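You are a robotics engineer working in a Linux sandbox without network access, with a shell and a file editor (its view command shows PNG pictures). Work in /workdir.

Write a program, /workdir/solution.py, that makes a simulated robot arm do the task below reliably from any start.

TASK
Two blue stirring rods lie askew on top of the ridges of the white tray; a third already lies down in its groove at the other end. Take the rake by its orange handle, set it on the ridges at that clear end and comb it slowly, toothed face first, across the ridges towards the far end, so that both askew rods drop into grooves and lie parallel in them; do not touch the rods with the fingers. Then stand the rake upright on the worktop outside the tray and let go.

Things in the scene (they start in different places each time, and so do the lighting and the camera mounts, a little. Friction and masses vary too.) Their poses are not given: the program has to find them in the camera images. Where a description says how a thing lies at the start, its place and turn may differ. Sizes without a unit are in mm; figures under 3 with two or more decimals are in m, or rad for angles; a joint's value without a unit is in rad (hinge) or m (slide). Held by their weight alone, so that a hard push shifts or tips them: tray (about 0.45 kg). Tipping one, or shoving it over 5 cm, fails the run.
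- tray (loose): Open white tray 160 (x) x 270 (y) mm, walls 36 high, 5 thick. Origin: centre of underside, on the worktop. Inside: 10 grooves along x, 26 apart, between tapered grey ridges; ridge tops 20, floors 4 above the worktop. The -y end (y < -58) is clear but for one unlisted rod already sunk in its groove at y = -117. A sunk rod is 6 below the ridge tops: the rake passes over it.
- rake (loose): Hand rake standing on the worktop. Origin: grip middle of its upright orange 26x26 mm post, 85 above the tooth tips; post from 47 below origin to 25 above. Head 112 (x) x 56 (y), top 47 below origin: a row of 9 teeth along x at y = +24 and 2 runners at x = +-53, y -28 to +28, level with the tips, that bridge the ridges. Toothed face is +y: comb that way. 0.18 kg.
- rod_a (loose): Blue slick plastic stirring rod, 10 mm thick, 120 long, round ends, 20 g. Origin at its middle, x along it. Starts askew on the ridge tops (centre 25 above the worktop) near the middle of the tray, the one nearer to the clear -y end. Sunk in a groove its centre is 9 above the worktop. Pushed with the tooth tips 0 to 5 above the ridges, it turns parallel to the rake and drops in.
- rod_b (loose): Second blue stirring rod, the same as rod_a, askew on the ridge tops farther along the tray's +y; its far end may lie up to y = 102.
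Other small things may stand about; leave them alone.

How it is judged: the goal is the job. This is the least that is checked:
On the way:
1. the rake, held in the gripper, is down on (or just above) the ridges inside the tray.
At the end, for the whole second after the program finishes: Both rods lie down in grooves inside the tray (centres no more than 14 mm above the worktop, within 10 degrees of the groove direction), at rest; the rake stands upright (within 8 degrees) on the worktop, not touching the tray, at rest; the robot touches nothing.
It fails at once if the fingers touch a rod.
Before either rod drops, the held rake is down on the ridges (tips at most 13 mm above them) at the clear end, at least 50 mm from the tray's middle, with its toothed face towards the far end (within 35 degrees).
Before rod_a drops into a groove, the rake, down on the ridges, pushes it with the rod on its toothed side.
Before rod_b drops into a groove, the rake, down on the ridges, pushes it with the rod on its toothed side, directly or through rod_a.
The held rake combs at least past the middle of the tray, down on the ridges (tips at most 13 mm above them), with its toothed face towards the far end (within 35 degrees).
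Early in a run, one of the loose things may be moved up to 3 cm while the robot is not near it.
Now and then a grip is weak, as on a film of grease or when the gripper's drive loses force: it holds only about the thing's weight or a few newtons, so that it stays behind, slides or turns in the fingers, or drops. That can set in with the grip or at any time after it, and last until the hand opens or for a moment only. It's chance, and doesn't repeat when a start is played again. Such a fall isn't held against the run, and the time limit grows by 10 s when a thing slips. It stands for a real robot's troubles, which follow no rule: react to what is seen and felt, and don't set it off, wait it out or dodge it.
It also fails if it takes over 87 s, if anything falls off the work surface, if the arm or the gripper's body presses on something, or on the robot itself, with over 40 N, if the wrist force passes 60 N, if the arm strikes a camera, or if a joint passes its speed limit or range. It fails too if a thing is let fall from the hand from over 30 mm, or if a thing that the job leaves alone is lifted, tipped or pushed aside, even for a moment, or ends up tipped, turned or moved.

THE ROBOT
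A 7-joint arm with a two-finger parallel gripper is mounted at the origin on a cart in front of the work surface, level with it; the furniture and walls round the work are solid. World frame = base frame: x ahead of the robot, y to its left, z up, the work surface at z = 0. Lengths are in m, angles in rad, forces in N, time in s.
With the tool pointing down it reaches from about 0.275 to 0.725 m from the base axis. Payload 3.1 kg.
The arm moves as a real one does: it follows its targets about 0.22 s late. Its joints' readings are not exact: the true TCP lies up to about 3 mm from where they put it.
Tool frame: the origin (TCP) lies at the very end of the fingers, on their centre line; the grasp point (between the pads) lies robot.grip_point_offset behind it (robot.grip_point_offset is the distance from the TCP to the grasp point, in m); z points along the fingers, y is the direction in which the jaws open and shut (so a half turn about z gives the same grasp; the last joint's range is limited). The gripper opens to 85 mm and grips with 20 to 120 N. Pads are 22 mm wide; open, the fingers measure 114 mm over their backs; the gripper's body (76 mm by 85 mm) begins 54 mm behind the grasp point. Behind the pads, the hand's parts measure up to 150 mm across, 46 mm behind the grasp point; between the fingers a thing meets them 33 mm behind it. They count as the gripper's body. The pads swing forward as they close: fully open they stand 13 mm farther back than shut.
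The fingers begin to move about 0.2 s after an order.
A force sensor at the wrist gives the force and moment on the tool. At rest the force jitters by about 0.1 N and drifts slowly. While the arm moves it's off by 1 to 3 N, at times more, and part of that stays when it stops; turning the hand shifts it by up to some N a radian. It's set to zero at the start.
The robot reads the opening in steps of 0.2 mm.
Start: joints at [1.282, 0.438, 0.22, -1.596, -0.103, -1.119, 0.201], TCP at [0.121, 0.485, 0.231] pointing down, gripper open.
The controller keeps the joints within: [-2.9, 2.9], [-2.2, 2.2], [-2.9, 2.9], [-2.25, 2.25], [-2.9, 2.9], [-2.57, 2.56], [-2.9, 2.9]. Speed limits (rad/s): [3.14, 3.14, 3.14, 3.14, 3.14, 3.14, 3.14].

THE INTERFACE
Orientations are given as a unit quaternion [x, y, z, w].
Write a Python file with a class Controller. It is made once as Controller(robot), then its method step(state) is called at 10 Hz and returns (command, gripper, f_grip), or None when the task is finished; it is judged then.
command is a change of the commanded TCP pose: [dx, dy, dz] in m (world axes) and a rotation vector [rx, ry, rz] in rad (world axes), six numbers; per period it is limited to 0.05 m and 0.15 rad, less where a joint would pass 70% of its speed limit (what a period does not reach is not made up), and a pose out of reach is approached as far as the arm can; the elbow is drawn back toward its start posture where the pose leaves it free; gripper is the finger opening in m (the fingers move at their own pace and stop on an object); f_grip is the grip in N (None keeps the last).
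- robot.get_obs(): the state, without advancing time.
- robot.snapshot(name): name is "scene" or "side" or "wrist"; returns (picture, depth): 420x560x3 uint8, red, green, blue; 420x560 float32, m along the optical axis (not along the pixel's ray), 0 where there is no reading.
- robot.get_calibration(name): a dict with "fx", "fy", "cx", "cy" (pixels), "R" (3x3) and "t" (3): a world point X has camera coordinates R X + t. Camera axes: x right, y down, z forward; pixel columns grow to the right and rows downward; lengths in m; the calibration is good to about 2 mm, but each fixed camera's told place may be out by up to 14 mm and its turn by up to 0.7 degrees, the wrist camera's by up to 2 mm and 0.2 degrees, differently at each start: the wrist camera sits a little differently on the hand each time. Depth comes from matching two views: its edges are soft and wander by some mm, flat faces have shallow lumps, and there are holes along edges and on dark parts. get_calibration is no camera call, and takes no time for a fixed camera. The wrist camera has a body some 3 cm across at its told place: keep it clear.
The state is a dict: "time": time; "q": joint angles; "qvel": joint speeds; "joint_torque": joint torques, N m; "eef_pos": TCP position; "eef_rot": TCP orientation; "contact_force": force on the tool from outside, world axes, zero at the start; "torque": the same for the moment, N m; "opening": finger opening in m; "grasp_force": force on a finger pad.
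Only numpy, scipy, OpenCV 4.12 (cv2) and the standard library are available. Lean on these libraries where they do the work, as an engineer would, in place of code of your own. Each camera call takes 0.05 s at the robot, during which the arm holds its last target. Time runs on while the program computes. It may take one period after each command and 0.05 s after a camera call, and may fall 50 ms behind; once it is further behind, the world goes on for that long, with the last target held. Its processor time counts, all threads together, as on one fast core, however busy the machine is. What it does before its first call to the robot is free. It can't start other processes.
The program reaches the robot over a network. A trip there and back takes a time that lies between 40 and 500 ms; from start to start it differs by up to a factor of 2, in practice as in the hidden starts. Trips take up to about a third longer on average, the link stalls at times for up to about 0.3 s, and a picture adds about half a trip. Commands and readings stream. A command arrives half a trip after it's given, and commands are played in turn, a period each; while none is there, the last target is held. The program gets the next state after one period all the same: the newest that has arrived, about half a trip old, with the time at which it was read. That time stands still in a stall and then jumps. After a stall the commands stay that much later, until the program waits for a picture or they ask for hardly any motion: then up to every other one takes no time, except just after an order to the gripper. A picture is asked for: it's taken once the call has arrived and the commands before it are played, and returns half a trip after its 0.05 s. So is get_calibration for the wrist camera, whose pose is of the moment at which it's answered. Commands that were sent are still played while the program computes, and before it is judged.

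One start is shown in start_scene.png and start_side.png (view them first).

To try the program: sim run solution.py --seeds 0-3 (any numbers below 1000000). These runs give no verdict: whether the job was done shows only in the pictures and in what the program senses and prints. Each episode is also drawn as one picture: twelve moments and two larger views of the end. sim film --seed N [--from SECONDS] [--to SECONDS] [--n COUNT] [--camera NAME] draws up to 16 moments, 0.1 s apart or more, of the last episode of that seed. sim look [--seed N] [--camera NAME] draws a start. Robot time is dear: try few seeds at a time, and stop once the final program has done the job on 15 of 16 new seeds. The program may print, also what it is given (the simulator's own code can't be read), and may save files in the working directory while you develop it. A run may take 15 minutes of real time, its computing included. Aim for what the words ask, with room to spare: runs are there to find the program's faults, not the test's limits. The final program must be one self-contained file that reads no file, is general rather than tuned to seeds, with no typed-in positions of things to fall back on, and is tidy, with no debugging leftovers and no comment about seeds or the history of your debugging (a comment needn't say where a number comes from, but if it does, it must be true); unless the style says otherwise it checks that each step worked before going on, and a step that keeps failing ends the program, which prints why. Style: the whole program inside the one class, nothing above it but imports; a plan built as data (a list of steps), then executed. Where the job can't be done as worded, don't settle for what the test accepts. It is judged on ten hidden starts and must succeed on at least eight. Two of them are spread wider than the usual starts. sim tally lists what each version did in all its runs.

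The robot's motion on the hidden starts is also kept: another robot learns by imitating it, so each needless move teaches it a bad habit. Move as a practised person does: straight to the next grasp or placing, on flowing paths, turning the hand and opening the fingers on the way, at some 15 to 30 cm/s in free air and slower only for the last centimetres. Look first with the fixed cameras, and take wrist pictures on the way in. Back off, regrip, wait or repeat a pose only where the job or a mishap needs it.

View /workdir/start_scene.png

View /workdir/start_side.png

```bash
cd /workdir; ls -la; sim --help; sim run --help; sim look --help; sim film --help; python3 -c "import numpy,scipy,cv2;print(numpy.__version__,scipy.__version__,cv2.__version__)"; nproc; python3 -c "import matplotlib"
```

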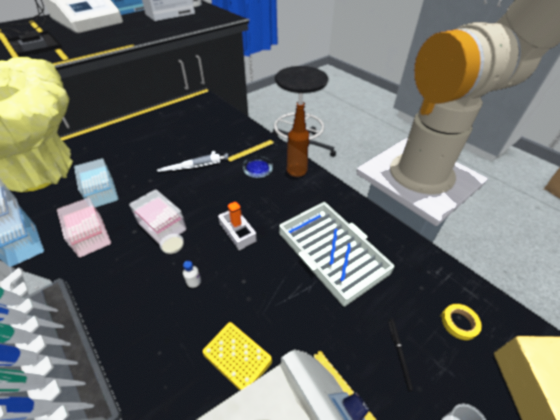

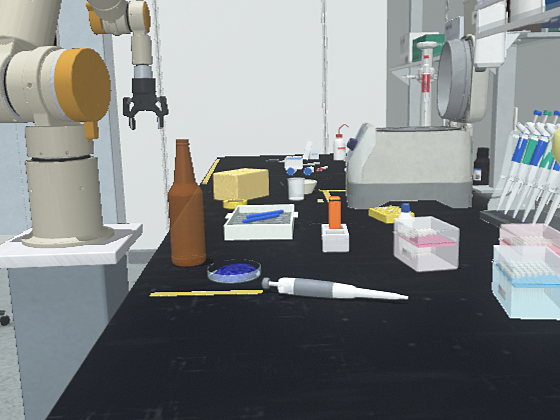

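```text
total 648
drwxr-xr-x  3 agent agent   4096 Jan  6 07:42 .
drwxr-xr-x 23 root  root    4096 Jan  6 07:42 ..
drwxr-xr-x  2 agent agent   4096 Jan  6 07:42 pics
-rw-r--r--  1 agent agent 316354 Jan  1  1970 start_scene.png
-rw-r--r--  1 agent agent 328702 Jan  1  1970 start_side.png
usage: sim [-h] {run,look,film,tally} ...

positional arguments:
  {run,look,film,tally}

options:
  -h, --help            show this help message and exit
usage: sim run [-h] [--seeds SEEDS] [--film] program

positional arguments:
  program

options:
  -h, --help     show this help message and exit
  --seeds SEEDS
  --film
usage: sim look [-h] [--seed SEED] [--camera CAMERA]

options:
  -h, --help       show this help message and exit
  --seed SEED
  --camera CAMERA
usage: sim film [-h] [--seed SEED] [--from START] [--to STOP] [--n N]
                [--camera CAMERA]

options:
  -h, --help       show this help message and exit
  --seed SEED
  --from START
  --to STOP
  --n N
  --camera CAMERA
2.3.5 1.16.1 4.12.0
4
Traceback (most recent call last):
  File "<string>", line 1, in <module>
    import matplotlib
ModuleNotFoundError: No module named 'matplotlib'
```

```bash
cd /workdir; for s in 0 1 2 3 4 5; do sim look --seed $s; done; sim look --seed 0 --camera wrist;  ls pics; sim tally
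```

```text
picture: /workdir/pics/look_1.png
picture: /workdir/pics/look_2.png
picture: /workdir/pics/look_3.png
picture: /workdir/pics/look_4.png
picture: /workdir/pics/look_5.png
picture: /workdir/pics/look_6.png
picture: /workdir/pics/look_7.png
look_1.png
look_2.png
look_3.png
look_4.png
look_5.png
look_6.png
look_7.png
no runs yet
```

```bash
cd /workdir; python3 -c "
import cv2,numpy as np
I=[cv2.imread(f'pics/look_{i}.png') for i in range(1,8)]
print([i.shape for i in I])
cv2.imwrite('m.png',np.vstack([np.hstack(I[0:3]),np.hstack(I[3:6])]))"
```

View /workdir/m.png

View /workdir/pics/look_7.png

```text
[(420, 560, 3), (420, 560, 3), (420, 560, 3), (420, 560, 3), (420, 560, 3), (420, 560, 3), (420, 560, 3)]
```

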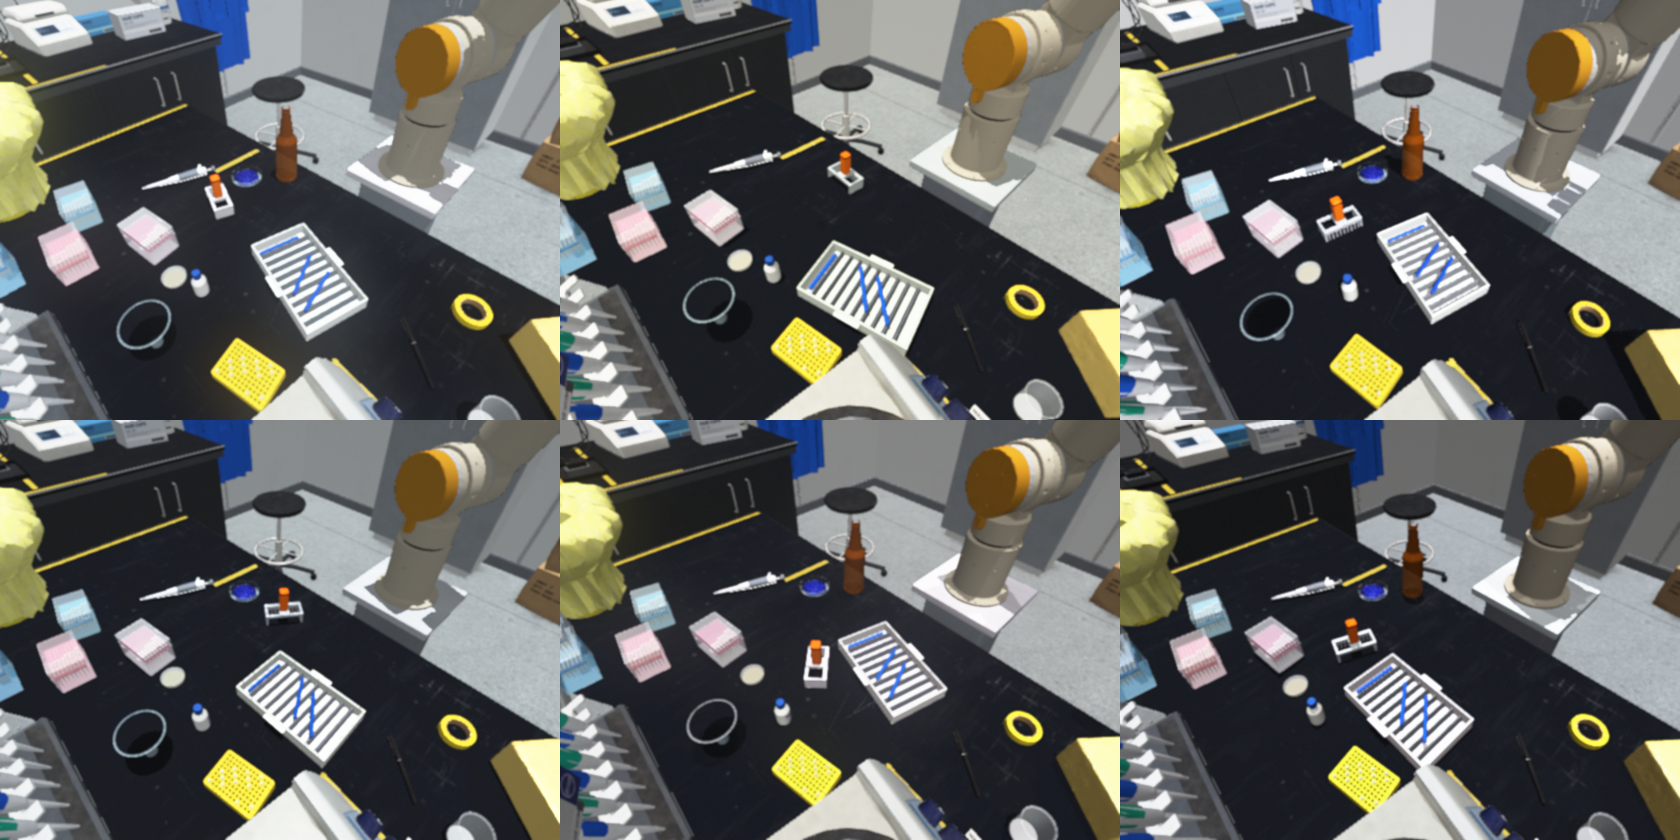

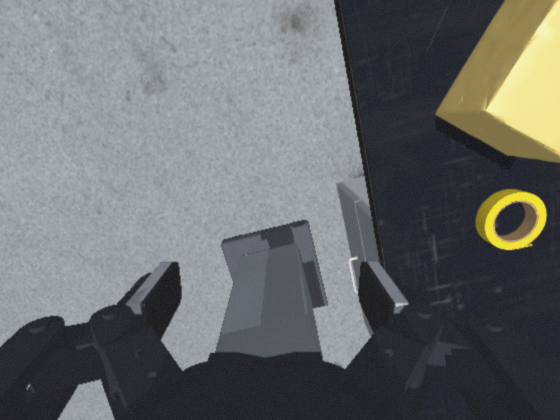

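```bash
cd /workdir; mkdir -p data; cat > probe.py <<'E'
import numpy as np, pickle, time, os
class Controller:
    def __init__(s, robot):
        s.r=robot
    def step(s, st):
        r=s.r
        d={'st':st,'gpo':r.grip_point_offset}
        for n in ('scene','side','wrist'):
            d[n]=r.snapshot(n); d[n+'_c']=r.get_calibration(n); print(n,r.get_obs()['time'])
        k=len(os.listdir('/workdir/data'))
        f='/workdir/data/p_%d.pkl'%int(d['scene_c']['t'][0]*1e6)
        pickle.dump(d,open(f,'wb')); print(f)
        print(st, r.grip_point_offset, [a for a in dir(r) if a[0]!='_'])
        for n in ('scene','side','wrist'):
            c=d[n+'_c']; print(n,c, -np.array(c['R']).T@c['t'])
        return None
E
time sim run probe.py --seeds 0-5; ls data pics
```

```text
seed 0: ran (2.57 s)
  peaks (forces smoothed over 0.04 s; joint_speed as a share of its limit): {'wrist_N': 0.21, 'joint_speed': 0.0}
  printed:
    scene 0.2417
    side 0.5917
    wrist 1.15
    /workdir/data/p_434854.pkl
    {'time': 0.0, 'q': array([ 1.28237211,  0.43796627,  0.22057112, -1.60164395, -0.10170317,
           -1.11937281,  0.20130188]), 'qvel': array([-0.00665043, -0.00200256, -0.00537592, -0.00042024,  0.00055101,
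            0.00382138,  0.00039687]), 'joint_torque': array([-1.46676751e-02, -8.74518253e+01, -3.33984403e+00,  2.08752198e+01,
           -1.85066316e+00, -1.13855004e-01,  1.50075490e-02]), 'eef_pos': array([0.11993618, 0.48232819, 0.22939291]), 'eef_rot': array([ 0.78788718,  0.61581193, -0.00256629,  0.00169615]), 'contact_force': array([0., 0., 0.]), 'torque': array([-0.00412517, -0.00266831, -0.00620491]), 'grasp_force': 0.0, 'opening': 0.08537399999999999} 0.0187 ['MotionError', 'get_calibration', 'get_obs', 'grip_point_offset', 'snapshot']
    scene {'fx': 318.95165488628885, 'fy': 318.95165488628885, 'cx': 280.94204073709244, 'cy': 210.20250399563213, 'R': array([[-0.69382107,  0.72011115, -0.00722872],
           [ 0.50676232,  0.48108013, -0.71536973],
           [-0.51166813, -0.50000183, -0.69870873]]), 't': array([ 0.4348542 , -0.1348127 ,  1.10424393])} [0.93503544 0.30383634 0.67824739]
    side {'fx': 571.9204964858416, 'fy': 571.9204964858416, 'cx': 285.22373614567783, 'cy': 210.6637163819682, 'R': array([[ 0.99766764, -0.06223032, -0.02804768],
           [-0.03800055, -0.16502113, -0.9855577 ],
           [ 0.05670311,  0.98432485, -0.16700103]]), 't': array([-0.51976228,  0.08109789,  1.4105238 ])} [ 0.44165068 -1.40737574  0.30090745]
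    wrist {'fx': 299.4531125471374, 'fy': 299.4531125471374, 'cx': 276.34525616040105, 'cy': 210.06058616053838, 'R': array([[ 0.97047348, -0.24120361, -0.00142794],
           [-0.23113438, -0.93162069,  0.28046352],
           [-0.06897911, -0.27185236, -0.95986362]]), 't': array([-0.00376589,  0.44001709,  0.51594686])} [0.14094733 0.54928205 0.37182451]
seed 1: ran (2.38 s)
  peaks (forces smoothed over 0.04 s; joint_speed as a share of its limit): {'wrist_N': 0.21, 'joint_speed': 0.0}
  printed:
    scene 0.2167
    side 0.5
    wrist 0.9917
    /workdir/data/p_466572.pkl
    {'time': 0.0, 'q': array([ 1.2823737 ,  0.43796773,  0.2205689 , -1.60164554, -0.10170272,
           -1.11936859,  0.20129873]), 'qvel': array([-6.24420924e-03, -9.70898993e-04, -7.59449459e-05,  1.98295578e-03,
            8.99710354e-04,  1.71276367e-03,  1.19273732e-03]), 'joint_torque': array([-1.24828779e-02, -8.74355683e+01, -3.33202872e+00,  2.08945719e+01,
           -1.83618166e+00, -1.07611190e-01,  1.47530087e-02]), 'eef_pos': array([0.11993619, 0.48232841, 0.22939178]), 'eef_rot': array([ 0.78788636,  0.61581298, -0.00256594,  0.0016958 ]), 'contact_force': array([0., 0., 0.]), 'torque': array([ 0.00612307, -0.0140093 ,  0.00414479]), 'grasp_force': 0.0, 'opening': 0.08537399999999999} 0.0187 ['MotionError', 'get_calibration', 'get_obs', 'grip_point_offset', 'snapshot']
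    scene {'fx': 318.95165488628885, 'fy': 318.95165488628885, 'cx': 280.94204073709244, 'cy': 210.20250399563213, 'R': array([[-0.72426432,  0.6895206 ,  0.00158899],
           [ 0.49796661,  0.52464948, -0.69048691],
           [-0.47693861, -0.49930377, -0.72334314]]), 't': array([ 0.46657239, -0.18079803,  1.10436506])} [0.95466746 0.32455796 0.67325484]
    side {'fx': 571.9204964858416, 'fy': 571.9204964858416, 'cx': 285.22373614567783, 'cy': 210.6637163819682, 'R': array([[ 0.99858241, -0.05140009, -0.01382747],
           [-0.02401509, -0.2032337 , -0.9788357 ],
           [ 0.04750204,  0.97778019, -0.20417998]]), 't': array([-0.52643536,  0.04404466,  1.41658452])} [ 0.45945617 -1.40321574  0.32507142]
    wrist {'fx': 299.4531125471374, 'fy': 299.4531125471374, 'cx': 276.34525616040105, 'cy': 210.06058616053838, 'R': array([[ 0.97047288, -0.24120604, -0.00142695],
           [-0.23113696, -0.93161997,  0.28046378],
           [-0.06897893, -0.27185267, -0.95986355]]), 't': array([-0.00376703,  0.44001687,  0.51594658])} [0.1409494  0.54928134 0.37182415]
seed 2: ran (2.33 s)
  peaks (forces smoothed over 0.04 s; joint_speed as a share of its limit): {'wrist_N': 0.21, 'joint_speed': 0.0}
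  printed:
    scene 0.2583
    side 0.5
    wrist 0.95
    /workdir/data/p_453320.pkl
    {'time': 0.0, 'q': array([ 1.28237585,  0.43796779,  0.22056992, -1.6016441 , -0.10170445,
           -1.11936731,  0.20129979]), 'qvel': array([-0.00214079,  0.00013747, -0.0014105 , -0.00244545,  0.00055678,
            0.00029533,  0.00033403]), 'joint_torque': array([-1.49609570e-02, -8.74504904e+01, -3.35632604e+00,  2.08750425e+01,
           -1.84620939e+00, -1.12751667e-01, -2.57692998e-03]), 'eef_pos': array([0.11993536, 0.4823301 , 0.22939224]), 'eef_rot': array([ 0.78788555,  0.61581403, -0.00256459,  0.00169514]), 'contact_force': array([0., 0., 0.]), 'torque': array([ 0.00154207,  0.0080451 , -0.00438166]), 'grasp_force': 0.0, 'opening': 0.08537399999999999} 0.0187 ['MotionError', 'get_calibration', 'get_obs', 'grip_point_offset', 'snapshot']
    scene {'fx': 318.95165488628885, 'fy': 318.95165488628885, 'cx': 280.94204073709244, 'cy': 210.20250399563213, 'R': array([[-0.72639434,  0.68718655,  0.01122089],
           [ 0.48856051,  0.5277809 , -0.69480641],
           [-0.48338379, -0.49922136, -0.71910927]]), 't': array([ 0.45332013, -0.145183  ,  1.09144546])} [0.9278069  0.30998221 0.67890781]
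    side {'fx': 571.9204964858416, 'fy': 571.9204964858416, 'cx': 285.22373614567783, 'cy': 210.6637163819682, 'R': array([[ 0.9984431 , -0.05437315, -0.0124475 ],
           [-0.02139872, -0.16729239, -0.98567507],
           [ 0.05151188,  0.98440684, -0.16819545]]), 't': array([-0.538323  ,  0.09218664,  1.41150159])} [ 0.46674845 -1.40334     0.32157344]
    wrist {'fx': 299.4531125471374, 'fy': 299.4531125471374, 'cx': 276.34525616040105, 'cy': 210.06058616053838, 'R': array([[ 0.97047621, -0.24119263, -0.00143098],
           [-0.23112371, -0.93162624,  0.2804539 ],
           [-0.06897655, -0.2718431 , -0.95986643]]), 't': array([-0.00376659,  0.44002321,  0.51594719])} [0.14094344 0.54928538 0.37182878]
seed 3: ran (2.19 s)
  peaks (forces smoothed over 0.04 s; joint_speed as a share of its limit): {'wrist_N': 0.21, 'joint_speed': 0.0}
  printed:
    scene 0.1833
    side 0.45
    wrist 0.825
    /workdir/data/p_438394.pkl
    {'time': 0.0, 'q': array([ 1.2823743 ,  0.4379675 ,  0.22056833, -1.60164428, -0.10170057,
           -1.11936943,  0.2013003 ]), 'qvel': array([-3.59084381e-03,  6.85728590e-04, -3.62348511e-03, -1.79866028e-03,
           -7.89078093e-04, -2.08610681e-03, -2.82351810e-05]), 'joint_torque': array([ 1.54410098e-03, -8.74435481e+01, -3.34783845e+00,  2.08601957e+01,
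           -1.84663204e+00, -1.03315716e-01,  1.81459070e-02]), 'eef_pos': array([0.11993554, 0.48232866, 0.22939214]), 'eef_rot': array([ 0.78788714,  0.61581198, -0.00256636,  0.00169507]), 'contact_force': array([0., 0., 0.]), 'torque': array([-0.00407517, -0.00566522, -0.0086631 ]), 'grasp_force': 0.0, 'opening': 0.08537399999999999} 0.0187 ['MotionError', 'get_calibration', 'get_obs', 'grip_point_offset', 'snapshot']
    scene {'fx': 318.95165488628885, 'fy': 318.95165488628885, 'cx': 280.94204073709244, 'cy': 210.20250399563213, 'R': array([[-0.71454903,  0.69951071,  0.01022017],
           [ 0.49225317,  0.51310899, -0.70314008],
           [-0.49709808, -0.49739715, -0.7109779 ]]), 't': array([ 0.43839427, -0.14789989,  1.1142762 ])} [0.93996296 0.32346508 0.68375094]
    side {'fx': 571.9204964858416, 'fy': 571.9204964858416, 'cx': 285.22373614567783, 'cy': 210.6637163819682, 'R': array([[ 0.99735751, -0.06591634,  0.03054572],
           [ 0.01677956, -0.20007884, -0.97963611],
           [ 0.07068558,  0.97755997, -0.19844408]]), 't': array([-0.54211446,  0.02520073,  1.40301622])} [ 0.44108605 -1.40222456  0.31966709]
    wrist {'fx': 299.4531125471374, 'fy': 299.4531125471374, 'cx': 276.34525616040105, 'cy': 210.06058616053838, 'R': array([[ 0.97047227, -0.24120848, -0.00142585],
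           [-0.23113981, -0.9316201 ,  0.280461  ],
           [-0.06897793, -0.27185005, -0.95986436]]), 't': array([-0.00376784,  0.44001826,  0.51594689])} [0.14095127 0.54928121 0.37182571]
seed 4: ran (2.17 s)
  peaks (forces smoothed over 0.04 s; joint_speed as a share of its limit): {'wrist_N': 0.21, 'joint_speed': 0.0}
  printed:
    scene 0.175
    side 0.4167
    wrist 0.8083
    /workdir/data/p_468405.pkl
    {'time': 0.0, 'q': array([ 1.28237408,  0.4379678 ,  0.22056947, -1.601643  , -0.10170239,
           -1.11936954,  0.20129683]), 'qvel': array([-4.67566837e-03, -2.08567713e-03, -4.35060361e-03,  2.34915528e-04,
            2.76348885e-04, -9.52323492e-04, -3.54377991e-05]), 'joint_torque': array([-9.12686243e-03, -8.74636472e+01, -3.35377928e+00,  2.08780238e+01,
           -1.85402754e+00, -9.13497022e-02, -6.51517794e-03]), 'eef_pos': array([0.11993579, 0.48232948, 0.22939244]), 'eef_rot': array([ 0.78788562,  0.61581393, -0.0025656 ,  0.00169506]), 'contact_force': array([0., 0., 0.]), 'torque': array([ 0.016091  , -0.01155723,  0.01727989]), 'grasp_force': 0.0, 'opening': 0.08537399999999999} 0.0187 ['MotionError', 'get_calibration', 'get_obs', 'grip_point_offset', 'snapshot']
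    scene {'fx': 318.95165488628885, 'fy': 318.95165488628885, 'cx': 280.94204073709244, 'cy': 210.20250399563213, 'R': array([[-0.73793463,  0.6748277 ,  0.00775031],
           [ 0.47918349,  0.53201224, -0.69810182],
           [-0.4752217 , -0.51143969, -0.71595655]]), 't': array([ 0.46840549, -0.13954762,  1.12173903])} [0.94559627 0.3318499  0.70206767]
    side {'fx': 571.9204964858416, 'fy': 571.9204964858416, 'cx': 285.22373614567783, 'cy': 210.6637163819682, 'R': array([[ 0.99804738, -0.0597561 ,  0.01818321],
           [ 0.00718895, -0.17928224, -0.98377142],
           [ 0.06204627,  0.98198121, -0.17850258]]), 't': array([-0.53709318,  0.06550947,  1.40975187])} [ 0.44810365 -1.40469976  0.32585677]
    wrist {'fx': 299.4531125471374, 'fy': 299.4531125471374, 'cx': 276.34525616040105, 'cy': 210.06058616053838, 'R': array([[ 0.97047652, -0.24119136, -0.00143102],
           [-0.23112272, -0.93162753,  0.28045041],
           [-0.06897539, -0.2718398 , -0.95986745]]), 't': array([-0.00376436,  0.44002479,  0.51594677])} [0.14094058 0.54928615 0.37182999]
seed 5: ran (2.33 s)
  peaks (forces smoothed over 0.04 s; joint_speed as a share of its limit): {'wrist_N': 0.21, 'joint_speed': 0.0}
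  printed:
    scene 0.1167
    side 0.5333
    wrist 0.9333
    /workdir/data/p_475498.pkl
    {'time': 0.0, 'q': array([ 1.28237442,  0.43796611,  0.22056906, -1.60164671, -0.10170208,
           -1.11937155,  0.20129635]), 'qvel': array([-0.00523503, -0.00331453, -0.00223052, -0.00046355,  0.00043541,
           -0.00389949, -0.00164605]), 'joint_torque': array([-2.34612265e-03, -8.74675958e+01, -3.33887951e+00,  2.08527127e+01,
           -1.85696115e+00, -1.16789058e-01,  2.16417710e-02]), 'eef_pos': array([0.11993549, 0.48232709, 0.2293922 ]), 'eef_rot': array([ 0.78788541,  0.61581419, -0.00256688,  0.00169666]), 'contact_force': array([0., 0., 0.]), 'torque': array([-0.00135987,  0.00363995,  0.00583488]), 'grasp_force': 0.0, 'opening': 0.08537399999999999} 0.0187 ['MotionError', 'get_calibration', 'get_obs', 'grip_point_offset', 'snapshot']
    scene {'fx': 318.95165488628885, 'fy': 318.95165488628885, 'cx': 280.94204073709244, 'cy': 210.20250399563213, 'R': array([[-0.73602006,  0.6768758 , -0.0106591 ],
           [ 0.47755156,  0.50799044, -0.71686137],
           [-0.4798114 , -0.53271462, -0.69713425]]), 't': array([ 0.47549805, -0.13788128,  1.10446364])} [0.94575576 0.33655316 0.67618605]
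    side {'fx': 571.9204964858416, 'fy': 571.9204964858416, 'cx': 285.22373614567783, 'cy': 210.6637163819682, 'R': array([[ 0.99922024, -0.03482116, -0.01861205],
           [-0.02432113, -0.17148852, -0.98488587],
           [ 0.03110312,  0.98457055, -0.17220169]]), 't': array([-0.50902116,  0.07943973,  1.43219014])} [ 0.46601073 -1.41419394  0.31539071]
    wrist {'fx': 299.4531125471374, 'fy': 299.4531125471374, 'cx': 276.34525616040105, 'cy': 210.06058616053838, 'R': array([[ 0.97047647, -0.24119158, -0.00143189],
           [-0.23112245, -0.93162653,  0.28045395],
           [-0.06897712, -0.27184302, -0.95986641]]), 't': array([-0.00376578,  0.44002335,  0.51594713])} [0.14094242 0.54928578 0.37182864]
6 run
data:
p_434854.pkl
p_438394.pkl
p_453320.pkl
p_466572.pkl
p_468405.pkl
p_475498.pkl

pics:
look_1.png
look_2.png
look_3.png
look_4.png
look_5.png
look_6.png
look_7.png

real	0m9.621s
user	0m0.014s
sys	0m0.014s
```

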